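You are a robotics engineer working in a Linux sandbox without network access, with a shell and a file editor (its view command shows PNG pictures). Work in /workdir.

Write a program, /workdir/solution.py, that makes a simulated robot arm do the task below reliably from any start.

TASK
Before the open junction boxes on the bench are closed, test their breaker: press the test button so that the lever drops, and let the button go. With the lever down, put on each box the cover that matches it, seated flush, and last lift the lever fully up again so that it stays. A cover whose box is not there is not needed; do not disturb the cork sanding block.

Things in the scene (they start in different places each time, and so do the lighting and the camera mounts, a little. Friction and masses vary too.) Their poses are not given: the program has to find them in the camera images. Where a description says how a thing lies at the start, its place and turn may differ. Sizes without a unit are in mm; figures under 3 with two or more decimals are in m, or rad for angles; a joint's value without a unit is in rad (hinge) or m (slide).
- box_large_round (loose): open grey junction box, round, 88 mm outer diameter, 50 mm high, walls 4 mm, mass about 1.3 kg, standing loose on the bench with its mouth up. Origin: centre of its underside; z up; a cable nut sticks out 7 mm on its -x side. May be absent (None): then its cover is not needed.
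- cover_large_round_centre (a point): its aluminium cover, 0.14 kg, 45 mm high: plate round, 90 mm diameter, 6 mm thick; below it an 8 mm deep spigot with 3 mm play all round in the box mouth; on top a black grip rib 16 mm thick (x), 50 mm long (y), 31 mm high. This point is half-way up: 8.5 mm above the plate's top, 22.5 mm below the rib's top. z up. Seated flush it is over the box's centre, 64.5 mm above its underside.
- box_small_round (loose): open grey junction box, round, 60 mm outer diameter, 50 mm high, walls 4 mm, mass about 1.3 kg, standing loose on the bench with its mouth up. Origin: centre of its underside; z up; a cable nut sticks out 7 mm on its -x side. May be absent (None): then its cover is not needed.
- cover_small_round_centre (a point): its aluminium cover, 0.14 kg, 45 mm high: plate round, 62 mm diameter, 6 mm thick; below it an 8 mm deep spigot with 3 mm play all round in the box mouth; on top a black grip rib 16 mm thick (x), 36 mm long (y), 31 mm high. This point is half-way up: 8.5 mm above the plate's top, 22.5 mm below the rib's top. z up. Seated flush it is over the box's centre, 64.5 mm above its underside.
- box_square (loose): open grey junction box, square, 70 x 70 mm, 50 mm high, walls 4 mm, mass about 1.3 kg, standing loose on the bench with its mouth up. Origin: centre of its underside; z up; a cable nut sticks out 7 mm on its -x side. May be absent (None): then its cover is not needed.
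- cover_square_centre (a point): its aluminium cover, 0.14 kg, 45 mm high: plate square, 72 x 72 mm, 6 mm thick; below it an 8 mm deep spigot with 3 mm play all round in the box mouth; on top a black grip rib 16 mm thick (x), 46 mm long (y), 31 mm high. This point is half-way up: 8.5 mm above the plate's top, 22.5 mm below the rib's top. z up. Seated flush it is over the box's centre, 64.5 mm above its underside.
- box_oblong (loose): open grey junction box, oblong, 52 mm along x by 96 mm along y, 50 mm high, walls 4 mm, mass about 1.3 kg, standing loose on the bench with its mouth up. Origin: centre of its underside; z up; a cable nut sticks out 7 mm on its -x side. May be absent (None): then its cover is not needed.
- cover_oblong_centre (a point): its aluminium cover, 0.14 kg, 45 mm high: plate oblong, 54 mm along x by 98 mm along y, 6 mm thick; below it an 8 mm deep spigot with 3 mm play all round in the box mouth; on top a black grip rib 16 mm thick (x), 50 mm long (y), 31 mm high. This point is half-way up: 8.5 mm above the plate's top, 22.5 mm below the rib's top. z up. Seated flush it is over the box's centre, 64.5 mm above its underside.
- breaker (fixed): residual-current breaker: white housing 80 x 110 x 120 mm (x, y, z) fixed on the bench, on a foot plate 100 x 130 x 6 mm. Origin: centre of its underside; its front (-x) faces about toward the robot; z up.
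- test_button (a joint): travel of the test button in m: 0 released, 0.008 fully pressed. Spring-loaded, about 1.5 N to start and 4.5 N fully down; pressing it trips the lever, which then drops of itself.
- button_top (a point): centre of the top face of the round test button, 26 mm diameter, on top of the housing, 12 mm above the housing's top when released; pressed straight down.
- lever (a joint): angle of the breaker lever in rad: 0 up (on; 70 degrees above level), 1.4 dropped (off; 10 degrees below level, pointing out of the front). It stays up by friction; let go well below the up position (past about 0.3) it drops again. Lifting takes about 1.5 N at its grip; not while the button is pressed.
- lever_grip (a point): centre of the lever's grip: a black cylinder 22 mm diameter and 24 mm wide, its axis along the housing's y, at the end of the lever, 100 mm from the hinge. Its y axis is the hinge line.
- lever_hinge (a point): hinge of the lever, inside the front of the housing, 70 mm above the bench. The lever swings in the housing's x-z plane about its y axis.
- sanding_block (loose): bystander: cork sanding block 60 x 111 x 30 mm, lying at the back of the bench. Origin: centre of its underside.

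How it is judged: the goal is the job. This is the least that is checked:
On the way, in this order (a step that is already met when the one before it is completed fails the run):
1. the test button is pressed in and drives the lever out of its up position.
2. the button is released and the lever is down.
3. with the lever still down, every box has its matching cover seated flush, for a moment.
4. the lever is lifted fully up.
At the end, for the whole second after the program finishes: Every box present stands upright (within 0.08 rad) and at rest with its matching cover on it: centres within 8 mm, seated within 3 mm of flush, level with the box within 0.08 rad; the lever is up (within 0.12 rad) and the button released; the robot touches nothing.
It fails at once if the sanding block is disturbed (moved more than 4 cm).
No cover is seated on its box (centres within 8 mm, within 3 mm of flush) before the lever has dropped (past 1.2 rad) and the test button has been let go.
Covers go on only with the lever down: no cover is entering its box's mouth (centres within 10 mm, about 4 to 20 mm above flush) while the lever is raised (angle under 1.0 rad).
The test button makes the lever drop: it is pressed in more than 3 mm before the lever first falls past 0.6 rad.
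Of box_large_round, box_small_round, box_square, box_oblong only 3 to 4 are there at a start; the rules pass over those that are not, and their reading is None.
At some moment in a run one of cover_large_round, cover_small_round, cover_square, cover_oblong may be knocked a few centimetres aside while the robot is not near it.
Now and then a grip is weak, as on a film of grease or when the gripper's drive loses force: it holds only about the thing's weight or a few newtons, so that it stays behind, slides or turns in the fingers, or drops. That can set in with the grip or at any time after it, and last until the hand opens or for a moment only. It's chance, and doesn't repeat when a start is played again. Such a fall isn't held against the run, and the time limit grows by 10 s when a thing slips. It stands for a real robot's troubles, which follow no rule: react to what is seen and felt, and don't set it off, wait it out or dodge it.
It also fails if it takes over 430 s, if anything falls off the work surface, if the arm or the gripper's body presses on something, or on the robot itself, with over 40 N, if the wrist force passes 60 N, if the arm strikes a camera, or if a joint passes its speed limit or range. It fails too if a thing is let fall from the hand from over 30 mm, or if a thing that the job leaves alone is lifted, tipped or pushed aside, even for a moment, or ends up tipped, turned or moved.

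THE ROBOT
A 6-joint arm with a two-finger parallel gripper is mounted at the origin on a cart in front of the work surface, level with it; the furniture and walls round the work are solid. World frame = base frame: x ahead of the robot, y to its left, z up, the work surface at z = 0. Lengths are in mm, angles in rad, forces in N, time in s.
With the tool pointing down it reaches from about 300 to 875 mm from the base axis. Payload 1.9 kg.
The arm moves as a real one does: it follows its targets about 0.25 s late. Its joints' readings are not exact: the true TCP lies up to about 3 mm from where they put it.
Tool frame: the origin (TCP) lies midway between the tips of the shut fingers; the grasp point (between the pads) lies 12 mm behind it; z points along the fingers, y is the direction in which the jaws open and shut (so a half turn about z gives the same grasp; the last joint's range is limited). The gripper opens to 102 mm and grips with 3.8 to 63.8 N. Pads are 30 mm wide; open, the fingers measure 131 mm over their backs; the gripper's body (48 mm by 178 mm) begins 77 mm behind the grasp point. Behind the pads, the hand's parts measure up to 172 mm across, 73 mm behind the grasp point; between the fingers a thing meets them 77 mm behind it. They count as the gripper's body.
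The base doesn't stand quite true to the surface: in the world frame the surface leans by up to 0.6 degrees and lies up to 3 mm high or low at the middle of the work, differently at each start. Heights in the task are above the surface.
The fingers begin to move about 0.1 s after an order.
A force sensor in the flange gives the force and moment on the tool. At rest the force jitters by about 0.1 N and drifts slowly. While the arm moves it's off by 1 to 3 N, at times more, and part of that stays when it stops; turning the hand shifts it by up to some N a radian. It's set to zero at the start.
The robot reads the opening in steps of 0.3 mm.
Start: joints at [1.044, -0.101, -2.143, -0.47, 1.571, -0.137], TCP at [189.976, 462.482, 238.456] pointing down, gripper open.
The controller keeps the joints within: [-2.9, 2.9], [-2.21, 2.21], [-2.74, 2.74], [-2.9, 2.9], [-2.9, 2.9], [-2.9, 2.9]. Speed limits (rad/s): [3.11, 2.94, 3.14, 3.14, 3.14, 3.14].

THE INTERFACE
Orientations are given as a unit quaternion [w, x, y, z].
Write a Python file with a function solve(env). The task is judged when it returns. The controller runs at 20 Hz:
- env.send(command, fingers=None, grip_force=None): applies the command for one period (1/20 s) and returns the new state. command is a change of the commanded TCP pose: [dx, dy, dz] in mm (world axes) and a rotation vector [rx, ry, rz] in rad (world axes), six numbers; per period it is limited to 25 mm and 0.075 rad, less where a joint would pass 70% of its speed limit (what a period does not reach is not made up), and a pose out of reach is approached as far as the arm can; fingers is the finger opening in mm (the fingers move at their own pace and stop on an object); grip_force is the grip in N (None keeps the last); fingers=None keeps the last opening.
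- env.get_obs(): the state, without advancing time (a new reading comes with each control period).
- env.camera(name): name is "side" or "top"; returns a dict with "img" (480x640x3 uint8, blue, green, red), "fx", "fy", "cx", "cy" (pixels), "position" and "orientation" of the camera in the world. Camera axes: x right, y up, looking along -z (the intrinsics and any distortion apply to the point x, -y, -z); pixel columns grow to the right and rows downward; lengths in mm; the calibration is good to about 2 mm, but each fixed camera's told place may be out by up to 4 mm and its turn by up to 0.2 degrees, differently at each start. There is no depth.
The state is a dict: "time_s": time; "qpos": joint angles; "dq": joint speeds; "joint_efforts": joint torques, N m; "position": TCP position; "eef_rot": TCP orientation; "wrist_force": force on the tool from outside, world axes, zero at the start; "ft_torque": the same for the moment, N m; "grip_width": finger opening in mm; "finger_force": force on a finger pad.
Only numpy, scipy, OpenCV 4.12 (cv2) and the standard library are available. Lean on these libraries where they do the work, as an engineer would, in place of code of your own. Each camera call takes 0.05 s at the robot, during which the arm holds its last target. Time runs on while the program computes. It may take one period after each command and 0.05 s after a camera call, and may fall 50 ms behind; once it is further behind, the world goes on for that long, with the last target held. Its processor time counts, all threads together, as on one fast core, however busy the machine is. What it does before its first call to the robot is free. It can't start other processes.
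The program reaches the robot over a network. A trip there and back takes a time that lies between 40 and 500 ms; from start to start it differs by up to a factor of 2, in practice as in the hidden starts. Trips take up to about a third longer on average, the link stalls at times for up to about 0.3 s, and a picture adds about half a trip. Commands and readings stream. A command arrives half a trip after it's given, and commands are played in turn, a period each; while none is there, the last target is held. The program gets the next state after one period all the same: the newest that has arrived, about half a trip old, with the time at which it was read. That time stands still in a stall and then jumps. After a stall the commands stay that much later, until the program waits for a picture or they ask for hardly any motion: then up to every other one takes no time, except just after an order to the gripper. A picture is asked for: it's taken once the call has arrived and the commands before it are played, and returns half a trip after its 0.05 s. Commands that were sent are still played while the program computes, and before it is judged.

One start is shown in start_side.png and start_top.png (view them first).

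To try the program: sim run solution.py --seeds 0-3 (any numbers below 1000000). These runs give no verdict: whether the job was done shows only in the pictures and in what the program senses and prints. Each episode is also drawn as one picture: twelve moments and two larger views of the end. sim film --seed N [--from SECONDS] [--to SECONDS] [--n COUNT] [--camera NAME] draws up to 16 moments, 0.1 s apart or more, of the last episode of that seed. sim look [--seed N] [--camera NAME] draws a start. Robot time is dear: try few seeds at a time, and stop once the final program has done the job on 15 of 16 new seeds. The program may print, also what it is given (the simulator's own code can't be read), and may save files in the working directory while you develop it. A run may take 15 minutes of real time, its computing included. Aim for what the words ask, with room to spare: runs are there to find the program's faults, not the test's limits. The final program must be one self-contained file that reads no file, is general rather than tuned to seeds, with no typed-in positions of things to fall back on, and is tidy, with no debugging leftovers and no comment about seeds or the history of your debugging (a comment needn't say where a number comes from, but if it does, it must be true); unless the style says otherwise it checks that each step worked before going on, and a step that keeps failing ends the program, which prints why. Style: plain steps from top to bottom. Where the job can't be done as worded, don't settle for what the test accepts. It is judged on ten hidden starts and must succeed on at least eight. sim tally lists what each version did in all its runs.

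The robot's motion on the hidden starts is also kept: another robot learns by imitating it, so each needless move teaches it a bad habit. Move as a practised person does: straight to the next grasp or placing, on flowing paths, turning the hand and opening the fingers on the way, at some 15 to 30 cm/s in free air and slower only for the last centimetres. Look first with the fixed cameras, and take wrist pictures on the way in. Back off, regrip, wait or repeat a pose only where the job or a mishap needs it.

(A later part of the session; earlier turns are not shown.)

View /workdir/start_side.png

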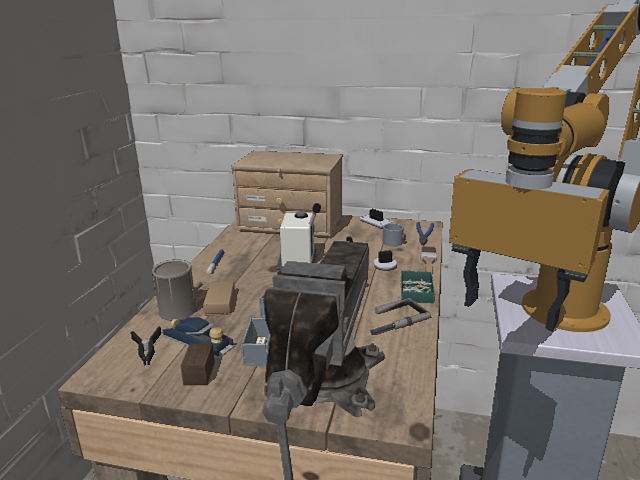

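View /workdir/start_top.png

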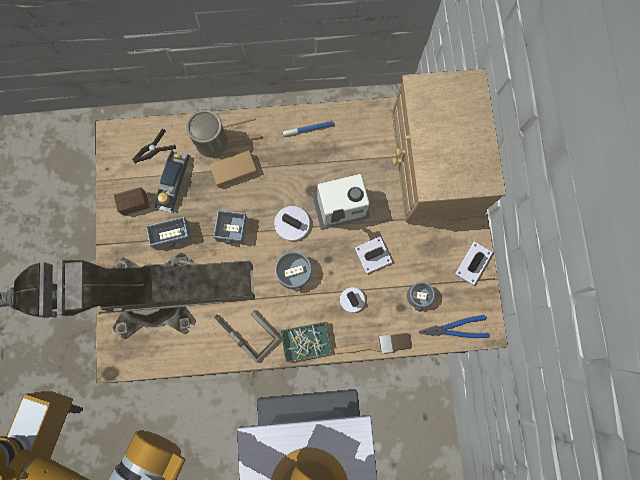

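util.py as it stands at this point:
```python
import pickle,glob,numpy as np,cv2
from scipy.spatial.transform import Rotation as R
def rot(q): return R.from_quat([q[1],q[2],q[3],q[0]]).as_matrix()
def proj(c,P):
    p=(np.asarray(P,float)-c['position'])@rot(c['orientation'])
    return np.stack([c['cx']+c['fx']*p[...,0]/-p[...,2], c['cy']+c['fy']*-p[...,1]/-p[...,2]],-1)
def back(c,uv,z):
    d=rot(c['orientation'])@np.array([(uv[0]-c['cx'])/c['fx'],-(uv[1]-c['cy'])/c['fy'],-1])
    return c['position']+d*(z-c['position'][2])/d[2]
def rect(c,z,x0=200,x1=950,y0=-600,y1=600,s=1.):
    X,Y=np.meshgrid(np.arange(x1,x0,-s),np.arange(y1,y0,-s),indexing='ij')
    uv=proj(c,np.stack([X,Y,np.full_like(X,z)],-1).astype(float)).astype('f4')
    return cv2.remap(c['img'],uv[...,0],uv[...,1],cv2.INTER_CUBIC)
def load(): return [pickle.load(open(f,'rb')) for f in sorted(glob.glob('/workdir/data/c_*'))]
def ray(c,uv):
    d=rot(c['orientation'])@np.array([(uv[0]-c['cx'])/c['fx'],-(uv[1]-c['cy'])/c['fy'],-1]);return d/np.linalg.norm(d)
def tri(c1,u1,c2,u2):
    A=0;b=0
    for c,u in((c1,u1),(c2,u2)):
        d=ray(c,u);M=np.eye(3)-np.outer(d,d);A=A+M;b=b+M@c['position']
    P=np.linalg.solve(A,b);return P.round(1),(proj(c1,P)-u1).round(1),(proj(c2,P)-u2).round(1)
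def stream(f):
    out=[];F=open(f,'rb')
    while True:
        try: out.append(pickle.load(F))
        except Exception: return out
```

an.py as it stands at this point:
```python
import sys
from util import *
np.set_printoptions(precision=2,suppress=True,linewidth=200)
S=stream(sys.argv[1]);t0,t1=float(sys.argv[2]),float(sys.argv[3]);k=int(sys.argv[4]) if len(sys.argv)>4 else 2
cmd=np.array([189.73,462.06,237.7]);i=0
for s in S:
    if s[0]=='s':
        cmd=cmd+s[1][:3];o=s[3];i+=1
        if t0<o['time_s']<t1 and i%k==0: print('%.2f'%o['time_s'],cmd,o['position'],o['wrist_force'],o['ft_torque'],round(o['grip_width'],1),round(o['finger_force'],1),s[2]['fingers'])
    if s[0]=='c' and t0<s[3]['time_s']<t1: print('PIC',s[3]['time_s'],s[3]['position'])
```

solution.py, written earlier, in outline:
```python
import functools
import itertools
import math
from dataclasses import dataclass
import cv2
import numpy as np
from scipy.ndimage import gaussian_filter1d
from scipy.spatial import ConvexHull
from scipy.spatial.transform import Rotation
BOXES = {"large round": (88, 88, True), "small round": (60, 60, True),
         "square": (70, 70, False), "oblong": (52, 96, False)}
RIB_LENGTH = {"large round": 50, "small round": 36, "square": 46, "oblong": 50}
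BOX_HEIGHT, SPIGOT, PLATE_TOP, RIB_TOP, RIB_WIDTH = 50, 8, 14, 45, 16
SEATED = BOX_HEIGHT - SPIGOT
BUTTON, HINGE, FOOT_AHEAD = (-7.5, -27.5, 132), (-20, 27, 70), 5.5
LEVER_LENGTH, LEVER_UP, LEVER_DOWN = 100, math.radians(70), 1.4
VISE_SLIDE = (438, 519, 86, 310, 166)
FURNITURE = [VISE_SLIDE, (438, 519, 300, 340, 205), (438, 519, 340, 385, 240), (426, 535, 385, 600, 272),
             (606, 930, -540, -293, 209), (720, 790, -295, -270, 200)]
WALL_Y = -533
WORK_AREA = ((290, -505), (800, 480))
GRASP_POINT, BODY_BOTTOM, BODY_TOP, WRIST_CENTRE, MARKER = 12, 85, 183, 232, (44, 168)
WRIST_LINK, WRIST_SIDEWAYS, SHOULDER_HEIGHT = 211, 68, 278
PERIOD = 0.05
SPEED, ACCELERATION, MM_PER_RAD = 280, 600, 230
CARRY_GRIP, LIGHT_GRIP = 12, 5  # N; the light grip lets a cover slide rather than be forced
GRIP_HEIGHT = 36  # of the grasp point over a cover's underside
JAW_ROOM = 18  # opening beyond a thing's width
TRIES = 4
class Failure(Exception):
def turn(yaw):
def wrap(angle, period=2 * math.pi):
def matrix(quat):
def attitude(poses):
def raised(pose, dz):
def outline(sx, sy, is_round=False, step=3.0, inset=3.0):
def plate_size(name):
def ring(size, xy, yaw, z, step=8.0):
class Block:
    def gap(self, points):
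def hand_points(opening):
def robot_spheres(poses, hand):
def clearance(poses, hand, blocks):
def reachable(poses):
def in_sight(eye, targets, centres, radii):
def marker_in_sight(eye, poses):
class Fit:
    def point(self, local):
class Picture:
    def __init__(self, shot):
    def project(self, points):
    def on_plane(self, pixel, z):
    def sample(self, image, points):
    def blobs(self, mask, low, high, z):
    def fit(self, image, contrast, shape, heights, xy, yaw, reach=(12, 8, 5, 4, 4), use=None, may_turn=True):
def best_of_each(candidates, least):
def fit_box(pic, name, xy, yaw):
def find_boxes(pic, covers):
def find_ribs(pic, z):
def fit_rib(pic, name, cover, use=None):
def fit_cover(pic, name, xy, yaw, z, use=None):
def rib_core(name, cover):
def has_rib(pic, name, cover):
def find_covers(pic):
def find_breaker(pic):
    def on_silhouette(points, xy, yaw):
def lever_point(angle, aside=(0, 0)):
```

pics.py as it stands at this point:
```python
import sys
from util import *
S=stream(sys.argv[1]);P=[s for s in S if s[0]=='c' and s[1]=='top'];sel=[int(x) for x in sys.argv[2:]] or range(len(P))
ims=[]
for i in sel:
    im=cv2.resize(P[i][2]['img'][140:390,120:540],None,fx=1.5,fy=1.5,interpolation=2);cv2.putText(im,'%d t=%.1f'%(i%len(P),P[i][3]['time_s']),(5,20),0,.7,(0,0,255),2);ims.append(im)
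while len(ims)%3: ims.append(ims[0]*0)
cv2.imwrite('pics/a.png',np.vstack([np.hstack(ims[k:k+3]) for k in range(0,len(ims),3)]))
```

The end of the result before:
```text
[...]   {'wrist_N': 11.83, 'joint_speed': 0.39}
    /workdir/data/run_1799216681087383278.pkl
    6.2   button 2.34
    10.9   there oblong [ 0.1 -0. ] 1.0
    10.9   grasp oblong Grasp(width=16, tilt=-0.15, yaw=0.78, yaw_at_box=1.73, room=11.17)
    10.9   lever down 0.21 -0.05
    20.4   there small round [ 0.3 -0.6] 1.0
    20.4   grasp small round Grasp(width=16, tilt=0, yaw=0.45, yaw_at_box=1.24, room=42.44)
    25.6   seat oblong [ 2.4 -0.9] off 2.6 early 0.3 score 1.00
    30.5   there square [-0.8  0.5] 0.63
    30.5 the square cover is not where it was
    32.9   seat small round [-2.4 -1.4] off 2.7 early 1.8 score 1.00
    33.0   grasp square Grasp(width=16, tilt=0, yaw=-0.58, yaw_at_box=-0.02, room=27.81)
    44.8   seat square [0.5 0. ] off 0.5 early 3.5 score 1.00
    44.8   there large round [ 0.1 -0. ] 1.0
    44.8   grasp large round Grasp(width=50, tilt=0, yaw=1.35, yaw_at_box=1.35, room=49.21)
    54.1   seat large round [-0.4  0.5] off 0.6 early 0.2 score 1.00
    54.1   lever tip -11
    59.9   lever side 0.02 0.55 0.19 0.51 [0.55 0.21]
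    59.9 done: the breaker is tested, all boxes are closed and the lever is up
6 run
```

```bash
cd /workdir; cat > crop.py <<'E'
import sys
from util import *
ims=[]
for a in sys.argv[1:]:
    f,t,x,y=a.split(',');f=glob.glob('data/run_*%s*'%f)[0];P=[s for s in stream(f) if s[0]=='c' and s[1]=='top'];s=min(P,key=lambda s:abs(s[3]['time_s']-float(t)))
    x,y=float(x),float(y);im=rect(s[2],14,x-120,x+120,y-120,y+120,.5)[:480,:480].copy();cv2.putText(im,a,(5,20),0,.6,(0,0,255),2);ims.append(im)
while len(ims)%4: ims.append(ims[0]*0)
cv2.imwrite('pics/a.png',np.vstack([np.hstack(ims[k:k+4]) for k in range(0,len(ims),4)]))
E
cat > miss.py <<'E'
import re,sys,numpy as np
from solution import turn
np.set_printoptions(precision=1,suppress=True,linewidth=200)
rows=[];pl={}
for l in open('all.txt'):
    if l.startswith('seed') and ':' in l: seed=l.split(':')[0];pl={}
    if 'PLACE' in l: p=eval(l.split('PLACE')[1].replace('np.float64',''));pl[p[0]]=p
    m=re.search(r'seat (.*) \[(.*)\] off (\S+) early (\S+)',l)
    if m and m[1] in pl:
        p=pl[m[1]];d=np.array(m[2].split(),float);b=np.array(p[2]);s=np.array(p[1])
        t=(b-(325,-50))/1350;ts=(s-(325,-50))/1350;tool=d@turn(p[4])
        rows.append((d,t,ts,p[3],p[4],b))
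        if len(sys.argv)>1: print(seed,m[1][:5],s.round(),b.round(),'yaws %.2f %.2f'%(p[3],p[4]),p[5],'miss',d,'tool',tool,'out %.1f'%(d@t/np.linalg.norm(t)),'early',m[4],'off',np.array(p[6]))
A=[];y=[]
for d,t,ts,y0,y1,b in rows:
    if np.linalg.norm(d)>6: continue
    u0,u1=turn(y0)[:,0],turn(y1)[:,0]
    A.append(np.c_[t,u1*(u0@ts),turn(y1),np.eye(2)]);y.append(d)
A=np.vstack(A);y=np.concatenate(y);x=np.linalg.lstsq(A,y,rcond=None)[0];r=y-A@x
print(len(rows),'coef[h_box,h_src,toolx,tooly,x,y]',x,'se',r.std()*np.sqrt(np.diag(np.linalg.inv(A.T@A))),'rms',np.sqrt((y**2).mean()),r.std())
E
python3 miss.py v; grep PLACE last.txt | cut -c1-130| sed -E 's/([0-9])\.[0-9]{3,}/\1/g'
```

```text
seed 2 oblon [ 542. -209.] [657.  87.] yaws 0.76 0.35 50 miss [-1.4  0.7] tool [-1.1  1.1] out -1.0 early 2.3 off [6.2 1. ]
seed 2 small [ 418. -117.] [660. 231.] yaws -1.01 -1.01 16 miss [-0.5  0.7] tool [-0.9 -0. ] out 0.1 early 1.6 off [7.  2.1]
seed 2 large [636. 343.] [ 455. -431.] yaws 0.77 0.77 16 miss [0.9 4.2] tool [3.6 2.4] out -3.7 early -2.0 off [ 4.6 -2. ]
seed 2 small [660. 231.] [660. 231.] yaws 2.14 2.14 16 miss [-0.5 -0.2] tool [0.1 0.5] out -0.5 early -0.0 off [6.8 2.2]
seed 2 large [ 456. -427.] [ 455. -431.] yaws 0.76 1.15 16 miss [0.2 1.4] tool [1.4 0.4] out -1.3 early 0.0 off [ 4.2 -2.2]
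seed 2 squar [ 455. -288.] [467.  -7.] yaws -1.13 -2.06 16 miss [-0.3 -1.1] tool [1.1 0.3] out -0.6 early 0.2 off [5.1 0.5]
seed 3 large [ 440. -179.] [642.  69.] yaws 1.05 1.05 16 miss [-0.3 -0.1] tool [-0.2  0.2] out -0.3 early 3.2 off [ 2.7 -2.5]
seed 3 oblon [629. 292.] [ 402. -295.] yaws 0.59 -1.02 16 miss [0.5 4.3] tool [-3.4  2.7] out -4.0 early -0.4 off [ 1.3 -4.9]
seed 3 squar [ 514. -276.] [ 464. -430.] yaws -1.09 -1.68 16 miss [ 0.1 -0.1] tool [0.1 0.1] out 0.1 early 0.2 off [ 2. -6.]
seed 4 small [ 458. -459.] [710.  86.] yaws -1.02 -1.02 36 miss [-0.2 -2.2] tool [ 1.8 -1.3] out -0.9 early -1.5 off [-2.4  0.4]
seed 4 oblon [613. 137.] [633. 259.] yaws 0.12 -0.00 50 miss [ 0.6 -0.5] tool [ 0.6 -0.5] out 0.1 early 5.1 off [-1.8  0.4]
seed 4 squar [ 417. -190.] [509. -74.] yaws -0.65 0.08 16 miss [1.9 0.8] tool [2.  0.6] out 1.8 early -0.3 off [-3.2  0.1]
seed 5 oblon [696.  16.] [ 475. -432.] yaws 0.47 -1.01 16 miss [0.4 2.1] tool [-1.6  1.5] out -1.8 early -4.0 off [-0.7 -1.2]
seed 5 small [ 521. -266.] [ 434. -198.] yaws 0.52 0.52 16 miss [0.1 0.8] tool [0.5 0.6] out -0.6 early 1.0 off [ 0.3 -0.9]
seed 5 large [644. 283.] [487. -29.] yaws 0.51 0.51 16 miss [1.4 1.4] tool [1.9 0.5] out 1.6 early -1.1 off [ 0.7 -0.2]
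seed 6 oblon [ 405. -149.] [667. 263.] yaws 1.98 2.08 16 miss [ 0.1 -0.9] tool [-0.8  0.3] out -0.5 early 6.4 off [3.5 1.1]
seed 6 squar [706. 142.] [ 417. -268.] yaws 2.36 1.93 16 miss [ 1.9 -0.9] tool [-1.5 -1.5] out 1.6 early 5.4 off [ 2.2 -3. ]
seed 6 large [540.  27.] [628.  43.] yaws -0.51 -0.51 16 miss [-0.  -0.5] tool [ 0.2 -0.4] out -0.1 early -0.5 off [ 3.1 -0.3]
seed 7 oblon [ 485. -450.] [ 410. -297.] yaws 0.78 1.74 16 miss [ 2.4 -0.9] tool [-1.3 -2.2] out 1.6 early 0.3 off [ 1.7 -0.2]
seed 7 small [ 505. -258.] [510.   9.] yaws 0.46 1.24 16 miss [-2.4 -1.4] tool [-2.1  1.8] out -2.7 early 1.8 off [ 2.9 -0.1]
seed 7 squar [442. -97.] [629. 334.] yaws -0.59 -0.03 16 miss [0.5 0. ] tool [0.5 0. ] out 0.3 early 3.5 off [2.7 3. ]
seed 7 large [657.  57.] [659. 186.] yaws 1.36 1.36 50 miss [-0.4  0.5] tool [0.4 0.5] out -0.0 early 0.2 off [3.6 1.5]
22 coef[h_box,h_src,toolx,tooly,x,y] [-5.1  6.3 -0.7  0.1  0.9  0.8] se [1.1 1.7 0.3 0.3 0.3 0.3] rms 1.3768376150373791 1.023291112951818
    18.0   PLACE ['oblong', [542, -209], [656, 87], 0, 
    32.2   PLACE ['small round', [417, -117], [660, 231], -1
    45.0   PLACE ['large round', [636, 342], [454, -431], 0
    55.1   PLACE ['small round', [660, 231], [660, 231], 2
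    65.7   PLACE ['large round', [455, -427], [454, -431], 0
    76.6   PLACE ['square', [454, -287], [466, -6], -1,
    18.0   PLACE ['large round', [440, -178], [641, 69], 1
    29.5   PLACE ['oblong', [628, 291], [402, -295], 0, 
    38.7   PLACE ['square', [514, -276], [463, -429], -1
    20.8   PLACE ['small round', [457, -459], [709, 85], -1
    30.4   PLACE ['oblong', [613, 136], [632, 258], 0, -
    41.8   PLACE ['square', [417, -190], [508, -73], -0
    20.2   PLACE ['oblong', [695, 15], [474, -431], 0, 
    29.6   PLACE ['small round', [520, -266], [433, -197], 0
    40.9   PLACE ['large round', [644, 282], [486, -28], 0
    18.2   PLACE ['oblong', [405, -148], [667, 263], 1, 
    37.6   PLACE ['square', [705, 142], [417, -267], 2, 1
    50.8   PLACE ['large round', [539, 26], [628, 42], -0
    17.5   PLACE ['oblong', [484, -450], [409, -297], 0
    27.2   PLACE ['small round', [504, -257], [509, 9], 0
    41.2   PLACE ['square', [442, -97], [628, 334], -0, 
    50.6   PLACE ['large round', [656, 56], [659, 185], 1
```

```bash
cd /workdir; cat > mh.py <<'E'
from util import *
from solution import *
seen=set();hs=[]
for f in sorted(glob.glob('data/run_*')):
    S=stream(f);s=[x for x in S if x[0]=='c' and x[1]=='side'][0];k=tuple(s[2]['position'].round(1))
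    if k in seen: continue
    seen.add(k);p=Picture(s[2]);o=s[3];A=matrix(o['eef_rot']);c=o['position']-183*A[:,2]
    # vertical profile through the near long edge and the bottom edge
    out=[]
    for h0,img in((183,p.warmth),):
      for y in(-70,-55,55,70):
        hh=np.arange(168,200,.25);P=o['position']+np.outer(hh,-A[:,2])+A@[22,y,0]
        v=p.sample(img,P[:,None])[:,0];out.append(hh[np.argmax(v<.15)])
    hs.append(np.mean(out));print(out)
print(np.mean(hs),np.std(hs)/len(hs)**.5)
E
python3 mh.py; python3 crop.py 5423965867,21.4,418,-117 5423965867,35.9,660,231 6671216373497,41.3,540,27 6681087383278,30.5,442,-97 6671216373497,43.5,540,27 6671216373497,25.1,706,142 6671216373497,9.9,530,-120 6636013728271,43.6,520,-60
```

View /workdir/pics/a.png

```text
[np.float64(180.25), np.float64(185.5), np.float64(184.5), np.float64(184.5)]
[np.float64(187.75), np.float64(187.75), np.float64(187.25), np.float64(186.75)]
[np.float64(184.25), np.float64(184.0), np.float64(183.5), np.float64(183.75)]
[np.float64(186.5), np.float64(191.5), np.float64(191.25), np.float64(186.75)]
[np.float64(185.75), np.float64(190.5), np.float64(190.25), np.float64(190.25)]
[np.float64(185.75), np.float64(191.0), np.float64(190.25), np.float64(185.25)]
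[np.float64(184.0), np.float64(188.75), np.float64(188.5), np.float64(183.75)]
[np.float64(184.75), np.float64(189.75), np.float64(189.0), np.float64(185.0)]
186.8203125 0.6972355341896443
```

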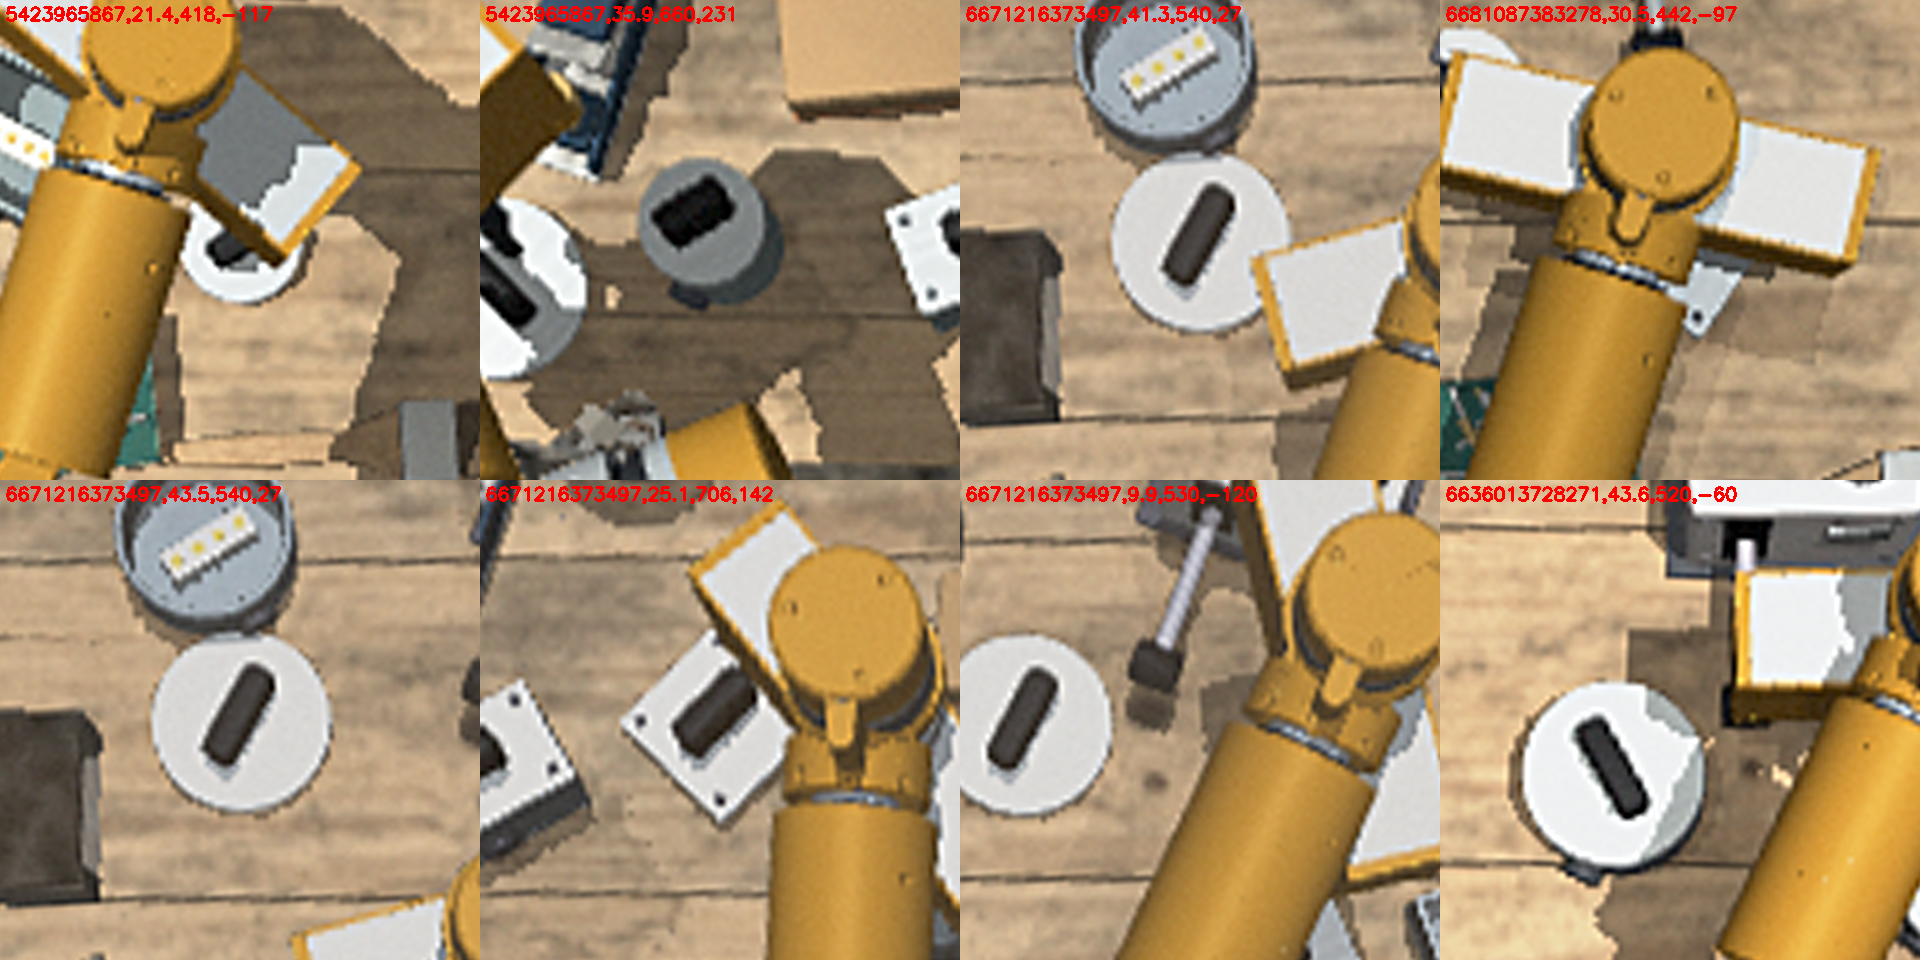

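```bash
cd /workdir; python3 an.py data/run_1799216635284534929.pkl 24.5 31.3 3 | cut -c1-140; echo; python3 an.py data/run_1799216671216373497.pkl 16.8 24.3 3| cut -c1-140; echo;  python3 an.py data/run_1799216671216373497.pkl 30.8 38.3 3| cut -c1-140
```

```text
24.54 [620.93 132.14  74.33] [662.79 110.23 106.32] [1.01 4.1  0.4 ] [ 0.13  0.01 -0.03] 67.9 0.0 68
24.68 [615.89 134.84  59.19] [655.76 114.   102.26] [ 1.39  4.24 -0.27] [ 0.11  0.01 -0.03] 67.9 0.0 68
24.86 [615.4  135.11  37.97] [645.18 119.7   95.26] [0.38 3.27 0.79] [ 0.11  0.01 -0.03] 67.9 0.0 68
25.01 [615.4  135.11  27.7 ] [635.65 124.84  87.98] [0.25 2.27 0.28] [ 0.08  0.02 -0.03] 67.9 0.0 68
25.15 [615.4  135.11  26.36] [627.27 129.63  81.03] [0.28 3.15 0.56] [ 0.09  0.   -0.02] 67.9 0.0 68
25.31 [615.4  135.11  26.36] [621.06 133.69  69.26] [0.14 2.89 0.57] [ 0.08  0.01 -0.01] 67.9 0.0 68
25.42 [615.4  135.11  26.36] [618.53 134.91  55.92] [ 0.24  3.48 -0.07] [ 0.09  0.01 -0.02] 67.9 0.0 0
25.62 [615.4  135.11  26.36] [615.27 135.14  33.6 ] [ 0.08  2.96 -0.82] [ 0.07 -0.02 -0.02] 67.9 0.0 0
25.75 [615.4  135.11  26.36] [615.47 135.3   29.42] [0.14 2.55 0.21] [ 0.08 -0.02 -0.01] 67.9 0.0 0
25.87 [615.4  135.11  26.83] [615.87 135.45  28.76] [0.46 2.94 0.37] [ 0.08 -0.01 -0.03] 67.9 0.0 0
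25.98 [615.4  135.11  33.87] [615.93 135.52  28.27] [0.14 3.03 0.75] [ 0.09 -0.01 -0.03] 54.0 0.0 0
26.22 [615.4  135.11  54.  ] [616.22 135.66  28.19] [-1.73  2.91  6.65] [ 0.03  0.4  -0.02] 50.0 12.0 0
26.33 [615.55 136.08  81.27] [616.25 135.66  28.2 ] [-1.72  2.74  6.68] [ 0.02  0.4  -0.03] 50.0 12.0 0
26.51 [617.58 148.78  97.99] [616.24 135.66  28.19] [-1.4   3.04  6.31] [ 0.03  0.36 -0.03] 50.0 12.0 0
26.66 [622.23 177.86 105.47] [614.82 135.5   29.45] [ 0.18  3.14 -2.86] [ 0.08  0.02 -0.03] 50.0 12.0 0
26.82 [628.17 215.06 108.79] [614.88 135.51  43.38] [ 0.18  2.59 -2.86] [ 0.08 -0.01 -0.03] 50.0 12.0 0
26.93 [632.67 243.21 106.96] [615.23 135.81  61.04] [-0.46  2.58 -1.88] [ 0.06  0.01 -0.02] 50.0 12.0 0
27.08 [634.63 255.46  98.03] [617.25 140.46  84.28] [ 0.32  2.25 -1.37] [ 0.01  0.01 -0.02] 50.0 12.0 0
27.26 [634.9  257.16  94.28] [620.92 161.03 100.65] [ 0.22  1.95 -1.02] [-0.01 -0.01 -0.01] 50.0 12.0 0
27.37 [634.91 257.21  94.18] [624.5  182.28 106.81] [ 0.15  3.35 -1.83] [ 0.05  0.   -0.02] 50.0 12.0 0
27.55 [634.91 257.21  94.18] [630.3  221.15 109.97] [ 0.1   3.45 -0.87] [ 0.13  0.01 -0.03] 50.0 12.0 0
27.72 [634.91 257.21  94.18] [633.23 245.11 104.82] [ 0.83  3.24 -1.59] [ 0.15 -0.02 -0.02] 50.0 12.0 0
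27.86 [634.91 257.21  94.18] [633.42 252.83  97.6 ] [ 0.5   3.1  -1.58] [ 0.11 -0.   -0.03] 50.0 12.0 0
PIC 28.6167 [635.16 257.58  95.01]
28.67 [634.9  257.21  94.13] [635.16 257.6   95.  ] [-0.11  2.22 -1.46] [ 0.06 -0.   -0.02] 50.0 12.0 0
28.79 [634.68 257.38  92.26] [635.16 257.6   94.96] [ 0.5   2.37 -1.68] [ 0.06  0.01 -0.02] 50.0 12.0 0
28.98 [634.27 257.67  87.64] [635.16 257.61  94.94] [-0.12  2.18 -1.75] [ 0.06  0.   -0.02] 50.0 12.0 0
29.13 [634.16 257.75  82.39] [635.16 257.62  94.93] [ 0.    2.36 -1.46] [ 0.07  0.   -0.02] 50.0 5.0 0
29.27 [634.16 257.75  77.14] [635.21 257.65  94.88] [ 0.06  2.46 -1.64] [ 0.08 -0.01 -0.02] 50.0 5.0 0
29.43 [634.16 257.75  71.89] [635.43 257.78  94.31] [-0.12  2.73 -1.91] [ 0.08  0.01 -0.02] 50.0 5.0 0
29.55 [634.16 257.75  67.54] [635.67 258.08  92.84] [ 0.26  2.43 -1.49] [ 0.08  0.   -0.02] 50.0 5.0 0
29.67 [634.16 257.75  66.12] [635.07 258.12  89.21] [ 0.28  2.46 -1.82] [ 0.07  0.01 -0.03] 50.0 5.0 0
29.86 [634.16 257.75  66.09] [634.52 258.12  82.44] [ 0.3   2.9  -1.15] [ 0.08 -0.01 -0.03] 50.0 5.0 0
29.93 [634.16 257.75  66.09] [634.49 258.13  79.89] [ 0.24  2.38 -1.41] [ 0.07 -0.01 -0.03] 50.0 5.0 0
30.17 [634.16 257.75  66.09] [635.73 258.52  73.85] [-2.14  1.88 10.85] [-0.23  0.46 -0.03] 50.0 5.0 68
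30.25 [634.16 257.75  66.09] [636.18 258.54  72.53] [-1.19  1.28 10.48] [-0.41  0.27 -0.04] 50.0 5.0 68
30.38 [634.16 257.75  66.09] [636.47 258.55  70.78] [-0.44  1.49 10.11] [-0.45  0.12 -0.03] 50.0 5.0 68
30.68 [634.16 257.75  67.71] [636.17 258.62  69.36] [ 0.56  3.94 -0.67] [ 0.13 -0.   -0.03] 53.3 0.0 68
30.80 [634.15 257.73  78.8 ] [634.87 258.28  67.24] [0.33 3.28 0.26] [ 0.1  -0.   -0.03] 66.9 0.0 68
30.94 [633.31 255.99 100.52] [634.57 258.22  66.79] [ 0.33  2.95 -0.04] [ 0.09 -0.   -0.02] 67.9 0.0 68
31.13 [626.22 241.25 116.39] [634.37 258.16  66.61] [ 0.51  3.31 -0.18] [ 0.1  -0.02 -0.02] 67.9 0.0 68
31.28 [612.83 213.41 130.18] [633.74 258.    67.57] [ 0.59  2.82 -0.49] [ 0.08 -0.01 -0.03] 67.9 0.0 68

16.91 [663.41 261.57  83.38] [664.06 265.15  95.17] [-2.62 -0.27 -1.18] [-0.02  0.09 -0.03] 15.9 5.0 0
17.05 [663.41 261.56  78.13] [664.18 265.19  95.17] [-2.89 -0.36 -0.79] [-0.02  0.08 -0.03] 15.9 5.0 0
17.19 [663.41 261.56  72.91] [664.47 265.26  94.57] [-2.91 -0.1  -0.95] [ 0.01  0.08 -0.03] 15.9 5.0 0
17.38 [663.41 261.56  69.02] [663.73 263.51  89.42] [-2.83  0.46 -0.59] [-0.    0.07 -0.01] 15.9 5.0 0
17.51 [663.41 261.56  67.99] [663.55 262.47  85.5 ] [-2.51  0.07 -1.18] [-0.02  0.08 -0.02] 15.9 5.0 0
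17.66 [663.41 261.56  67.98] [663.79 262.2   81.85] [-3.14  0.09 -1.26] [ 0.01  0.09 -0.01] 15.9 5.0 0
17.80 [663.41 261.56  67.98] [663.71 262.09  77.15] [-2.34 -0.03  0.85] [-0.01  0.01 -0.04] 15.9 5.1 0
17.92 [663.41 261.56  67.98] [665.08 262.44  75.58] [-4.54 -1.01 10.03] [-0.18  0.48 -0.02] 16.2 5.0 34
18.12 [663.41 261.56  67.98] [665.42 262.51  72.28] [-4.52 -0.83  9.49] [-0.21  0.5  -0.02] 16.2 5.0 34
18.27 [663.41 261.56  68.05] [665.55 262.54  71.68] [-4.84 -0.39  9.42] [-0.18  0.5  -0.01] 16.2 5.0 34
18.41 [663.41 261.56  71.84] [664.65 262.3   70.1 ] [-3.    0.07  0.43] [-0.    0.07 -0.  ] 28.5 0.0 34
18.53 [663.45 261.43  87.21] [663.77 262.05  68.62] [-2.73  0.15  0.42] [-0.    0.08 -0.01] 33.4 0.0 34
18.65 [664.96 256.73 106.56] [663.67 262.02  68.49] [-2.77 -0.2   0.3 ] [-0.    0.07 -0.02] 34.1 0.0 34
18.88 [671.01 237.86 113.93] [663.05 261.65  68.53] [-2.86 -0.24 -0.16] [-0.01  0.09 -0.02] 34.1 0.0 34
19.01 [680.07 209.6  114.3 ] [662.38 261.44  73.43] [-3.91  0.24 -0.46] [-0.01  0.11 -0.03] 34.1 0.0 34
19.18 [687.54 186.31 102.75] [663.94 260.65  91.77] [-3.54  0.86  0.11] [ 0.04  0.11 -0.01] 34.1 0.0 34
19.32 [691.65 173.51  94.36] [667.46 253.25 106.85] [-3.13  0.67  0.19] [ 0.05  0.11 -0.01] 34.1 0.0 34
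19.48 [692.76 170.02  92.01] [673.95 232.92 114.11] [-3.4   0.38  0.48] [ 0.03  0.11 -0.01] 34.1 0.0 34
19.62 [692.81 169.88  91.92] [681.73 209.55 113.36] [-2.7  -0.31  1.21] [-0.02  0.09  0.  ] 34.1 0.0 34
19.77 [692.81 169.88  91.92] [688.41 188.66 105.72] [-3.27 -1.23 -0.05] [-0.03  0.08  0.  ] 34.1 0.0 34
19.92 [692.81 169.88  91.92] [691.66 176.34  98.36] [-3.25 -0.49 -0.09] [-0.04  0.09 -0.  ] 34.1 0.0 34
20.02 [692.81 169.88  91.92] [692.56 172.91  95.54] [-3.62 -0.03  0.26] [-0.02  0.11  0.01] 34.1 0.0 34
PIC 20.8167 [693.06 170.34  92.72]
20.87 [692.83 169.83  91.89] [693.06 170.33  92.71] [-3.3  -0.62  0.66] [-0.01  0.1  -0.01] 34.1 0.0 34
21.02 [693.75 166.99  90.09] [693.06 170.31  92.69] [-3.9  -0.31  0.33] [-0.01  0.09 -0.  ] 34.1 0.0 34
21.18 [697.45 155.66  82.16] [693.06 170.3   92.68] [-3.87 -0.47  0.35] [-0.01  0.1  -0.01] 34.1 0.0 34
21.32 [701.61 142.94  64.28] [693.06 170.29  92.68] [-3.34 -0.55  0.37] [-0.02  0.1  -0.01] 34.1 0.0 34
21.45 [702.1  141.44  41.  ] [693.19 170.02  92.54] [-3.99 -0.26  0.61] [-0.01  0.1  -0.01] 34.1 0.0 34
21.62 [702.1  141.43  28.73] [694.56 165.83  89.74] [-3.37  0.13  0.65] [0.03 0.1  0.01] 34.1 0.0 34
21.73 [702.1  141.43  26.64] [696.68 158.72  84.  ] [-3.96 -0.04  1.33] [0.01 0.1  0.  ] 34.1 0.0 34
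21.93 [702.1  141.43  26.62] [701.14 145.53  62.28] [-3.3   0.25  1.13] [-0.05  0.07 -0.01] 34.1 0.0 34
22.06 [702.1  141.43  26.62] [701.14 142.94  44.99] [-3.69 -0.72 -0.27] [-0.04  0.1  -0.  ] 34.1 0.0 34
22.23 [702.1  141.43  26.62] [701.38 142.43  31.68] [-4.21 -0.4   0.36] [-0.03  0.09 -0.  ] 34.1 0.0 0
22.38 [702.1  141.43  26.62] [702.39 142.29  29.52] [-3.52 -0.75  0.32] [-0.02  0.1  -0.  ] 34.1 0.0 0
22.52 [702.1  141.43  26.68] [702.68 142.12  28.9 ] [-3.93 -0.39  0.2 ] [-0.01  0.12  0.  ] 32.8 0.0 0
22.65 [702.1  141.43  30.47] [702.85 142.07  28.53] [-4.63  0.06  2.71] [ 0.02  0.43 -0.  ] 15.9 12.0 0
22.84 [702.1  141.43  46.07] [702.88 142.04  28.22] [-3.23  0.21  1.3 ] [0.01 0.07 0.01] 15.9 12.0 0
22.99 [702.   141.29  72.59] [702.69 141.98  27.71] [-3.32  0.03  1.13] [0.03 0.08 0.  ] 15.9 12.0 0
23.13 [698.04 135.66  92.83] [702.64 141.95  27.72] [-3.49 -0.42  0.1 ] [-0.02  0.07  0.01] 15.9 12.0 0
23.25 [684.46 116.4  101.25] [701.67 141.85  29.54] [-3.81 -0.74 -1.4 ] [-0.04  0.1  -0.01] 15.9 12.0 0
23.43 [663.63  86.84 109.31] [701.89 141.86  47.25] [-4.05 -0.65 -1.59] [-0.04  0.13 -0.01] 15.6 11.8 0
23.56 [643.29  57.99 116.56] [702.49 141.36  67.45] [-3.06 -0.19  0.06] [0.02 0.13 0.02] 1.0 0.0 0
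23.72 [631.62  41.43 120.45] [699.41 135.63  89.58] [-4.13  0.06  0.38] [0.03 0.11 0.  ] 0.3 0.0 0
23.83 [628.7   37.29 121.4 ] [690.63 123.77  98.68] [-3.22  0.39  0.  ] [0.03 0.07 0.  ] 0.3 0.0 0
24.02 [628.7   37.29 121.4 ] [667.75  91.4  109.86] [-2.16  0.03 -0.39] [-0.01  0.09 -0.01] 0.3 0.0 0
24.18 [628.7   37.29 121.4 ] [650.12  65.07 118.05] [-3.48 -0.76  0.43] [-0.04  0.13  0.01] 0.3 0.0 0

30.83 [700.47 141.74  32.19] [685.96 102.63  98.05] [-3.34 -0.49  0.15] [-0.03  0.11 -0.  ] 34.1 0.0 34
30.98 [700.47 141.75  30.02] [693.51 123.31  83.48] [-3.41 -0.55  0.31] [ 0.    0.1  -0.01] 34.1 0.0 34
31.10 [700.47 141.75  30.  ] [697.35 134.87  68.65] [-3.34 -0.42  0.26] [0.03 0.09 0.  ] 34.1 0.0 34
31.27 [700.47 141.75  30.  ] [699.04 140.79  49.39] [-3.49 -0.53 -0.29] [-0.01  0.1  -0.02] 34.1 0.0 34
31.41 [700.47 141.75  30.  ] [700.44 141.3   40.5 ] [-3.69 -0.54  0.15] [-0.03  0.11 -0.  ] 34.1 0.0 0
31.61 [700.47 141.75  30.  ] [700.63 141.65  32.99] [-4.14 -0.8  -0.05] [-0.03  0.11 -0.01] 34.1 0.0 0
31.75 [700.47 141.75  30.07] [701.   141.97  32.16] [-4.21 -0.62  0.06] [-0.03  0.12  0.  ] 34.1 0.0 0
31.90 [700.47 141.75  33.86] [701.16 142.09  31.81] [-4.7  -0.87  1.58] [-0.11  0.27  0.01] 15.9 12.0 0
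31.99 [700.47 141.75  49.45] [701.28 142.11  31.8 ] [-4.99 -0.59  3.18] [-0.08  0.43 -0.  ] 15.9 12.0 0
32.18 [700.29 141.48  75.45] [701.42 142.12  31.79] [-5.31 -0.57  5.86] [-0.09  0.53 -0.01] 15.9 12.0 0
32.33 [695.38 134.5   94.14] [701.42 142.11  31.8 ] [-4.79 -0.74  3.96] [-0.09  0.44  0.  ] 15.9 12.0 0
32.49 [680.94 113.93 102.1 ] [700.13 141.98  34.44] [-3.35 -0.2  -1.94] [-0.02  0.12 -0.  ] 15.9 12.0 0
32.64 [659.66  83.59 110.36] [700.26 142.    47.68] [-3.07 -0.12 -2.79] [-0.03  0.13 -0.01] 15.9 12.0 0
32.81 [636.48  50.57 118.59] [700.53 141.94  72.91] [-2.61  0.68 -2.57] [0.03 0.1  0.01] 15.9 12.0 0
32.95 [613.2   17.39 126.07] [696.23 136.04  90.74] [-2.57  0.97 -1.28] [ 0.06  0.09 -0.  ] 15.9 12.0 0
33.07 [589.84 -15.88 132.77] [686.8  123.15  99.2 ] [-2.4  -0.09 -1.02] [ 0.04  0.06 -0.01] 15.9 12.0 0
33.22 [566.33 -49.39 137.03] [668.8   97.59 107.86] [-3.51 -0.41 -0.85] [ 0.01  0.08 -0.01] 15.9 12.0 0
33.39 [542.67 -83.1  137.05] [644.26  61.18 118.39] [-3.34 -0.19 -2.15] [0.01 0.08 0.01] 15.9 12.0 0
33.56 [ 519.02 -116.8   136.13] [619.07  24.66 127.09] [-3.45  0.13 -1.61] [0.   0.11 0.01] 15.9 12.0 0
33.70 [ 495.48 -150.34  132.24] [597.25  -6.76 133.53] [-3.71  0.24 -1.17] [0.01 0.09 0.01] 15.9 12.0 0
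33.85 [ 472.14 -183.6   125.43] [574.04 -40.32 138.08] [-1.82 -0.14 -1.34] [-0.01  0.07 -0.01] 15.9 12.0 0
33.98 [ 448.96 -216.62  117.87] [553.05 -70.27 139.14] [-3.59  1.36 -1.12] [0.01 0.11 0.  ] 15.9 12.0 0
34.15 [ 428.86 -245.26  110.63] [ 526.88 -107.76  138.46] [-2.57 -0.03 -1.78] [0.01 0.09 0.  ] 15.9 12.0 0
34.29 [ 416.62 -262.7   102.28] [ 504.87 -139.55  135.48] [-2.72  0.28 -2.11] [ 0.01  0.09 -0.  ] 15.9 12.0 0
34.46 [ 413.67 -266.91   93.89] [ 478.91 -176.6   128.77] [-2.47  0.22 -1.06] [ 0.01  0.08 -0.02] 15.9 12.0 0
34.57 [ 413.41 -267.28   92.77] [ 462.26 -200.35  123.62] [-2.94  0.6  -1.66] [-0.    0.13 -0.01] 15.9 12.0 0
34.73 [ 413.41 -267.28   92.77] [ 439.33 -233.27  116.33] [-2.6  -0.25 -1.33] [-0.04  0.1  -0.01] 15.9 12.0 0
34.87 [ 413.41 -267.28   92.77] [ 426.1  -251.92  109.29] [-2.74  0.18 -1.96] [-0.06  0.15 -0.02] 15.9 12.0 0
35.03 [ 413.41 -267.28   92.77] [ 417.35 -262.     98.72] [-2.93 -0.29 -1.38] [-0.04  0.11 -0.03] 15.9 12.0 0
35.20 [ 413.41 -267.28   92.77] [ 414.96 -264.9    94.78] [-2.59  0.15 -1.41] [ 0.01  0.08 -0.01] 15.9 12.0 0
PIC 35.725 [ 413.77 -266.79   93.67]
35.91 [ 413.64 -266.83   91.98] [ 413.68 -266.85   93.59] [-2.25  0.26 -1.76] [ 0.03  0.08 -0.01] 15.9 12.0 0
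36.06 [ 414.45 -265.26   88.61] [ 413.66 -266.86   93.55] [-2.34  0.55 -1.6 ] [ 0.01  0.08 -0.01] 15.9 12.0 0
36.22 [ 414.81 -264.55   83.47] [ 413.66 -266.85   93.53] [-2.35  0.53 -1.51] [ 0.02  0.08 -0.  ] 15.9 5.0 0
36.35 [ 414.83 -264.51   78.22] [ 413.71 -266.88   93.44] [-2.36  0.35 -1.58] [ 0.02  0.09 -0.01] 15.9 5.0 0
36.40 [ 414.83 -264.51   72.97] [ 413.74 -266.91   93.23] [-2.13  0.39 -1.87] [ 0.01  0.08 -0.01] 15.9 5.0 0
36.66 [ 414.83 -264.51   68.26] [ 414.47 -265.34   88.26] [-1.75 -0.16 -1.49] [-0.    0.06 -0.03] 15.9 5.0 0
36.82 [ 414.83 -264.51   66.17] [ 414.57 -264.17   83.74] [-2.55 -0.13 -1.66] [-0.    0.08 -0.03] 15.9 5.0 0
36.97 [ 414.83 -264.51   66.06] [ 415.15 -264.32   82.36] [-2.7   0.22 -1.46] [-0.01  0.08 -0.03] 15.9 5.0 0
37.10 [ 414.83 -264.51   66.06] [ 415.27 -264.31   79.13] [-2.9   0.35 -1.43] [ 0.01  0.08 -0.03] 15.9 5.0 0
37.26 [ 414.83 -264.51   66.06] [ 415.27 -264.29   73.91] [-4.21  0.87  9.23] [ 0.2   0.48 -0.03] 15.9 5.0 0
37.40 [ 414.83 -264.51   66.06] [ 416.2  -265.15   71.33] [-4.27  0.02  8.81] [-0.01  0.54 -0.04] 16.2 5.0 34
37.57 [ 414.83 -264.51   66.06] [ 416.4  -265.37   69.23] [-4.71  0.15  9.43] [-0.04  0.54 -0.04] 16.2 5.0 34
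37.71 [ 414.83 -264.51   66.52] [ 416.45 -265.42   68.73] [-4.94  0.03  9.88] [-0.05  0.56 -0.03] 16.2 5.0 34
37.86 [ 414.84 -264.51   73.56] [ 415.68 -264.68   67.55] [-1.99  0.23  0.57] [ 0.01  0.06 -0.02] 29.1 0.0 34
37.99 [ 414.95 -264.27   92.33] [ 415.18 -264.26   66.86] [-2.42  0.13  0.66] [-0.    0.05 -0.02] 33.8 0.0 34
38.16 [ 416.78 -260.35  107.28] [ 415.06 -264.11   66.7 ] [-2.01  0.16  0.37] [-0.01  0.05 -0.02] 34.1 0.0 34
```

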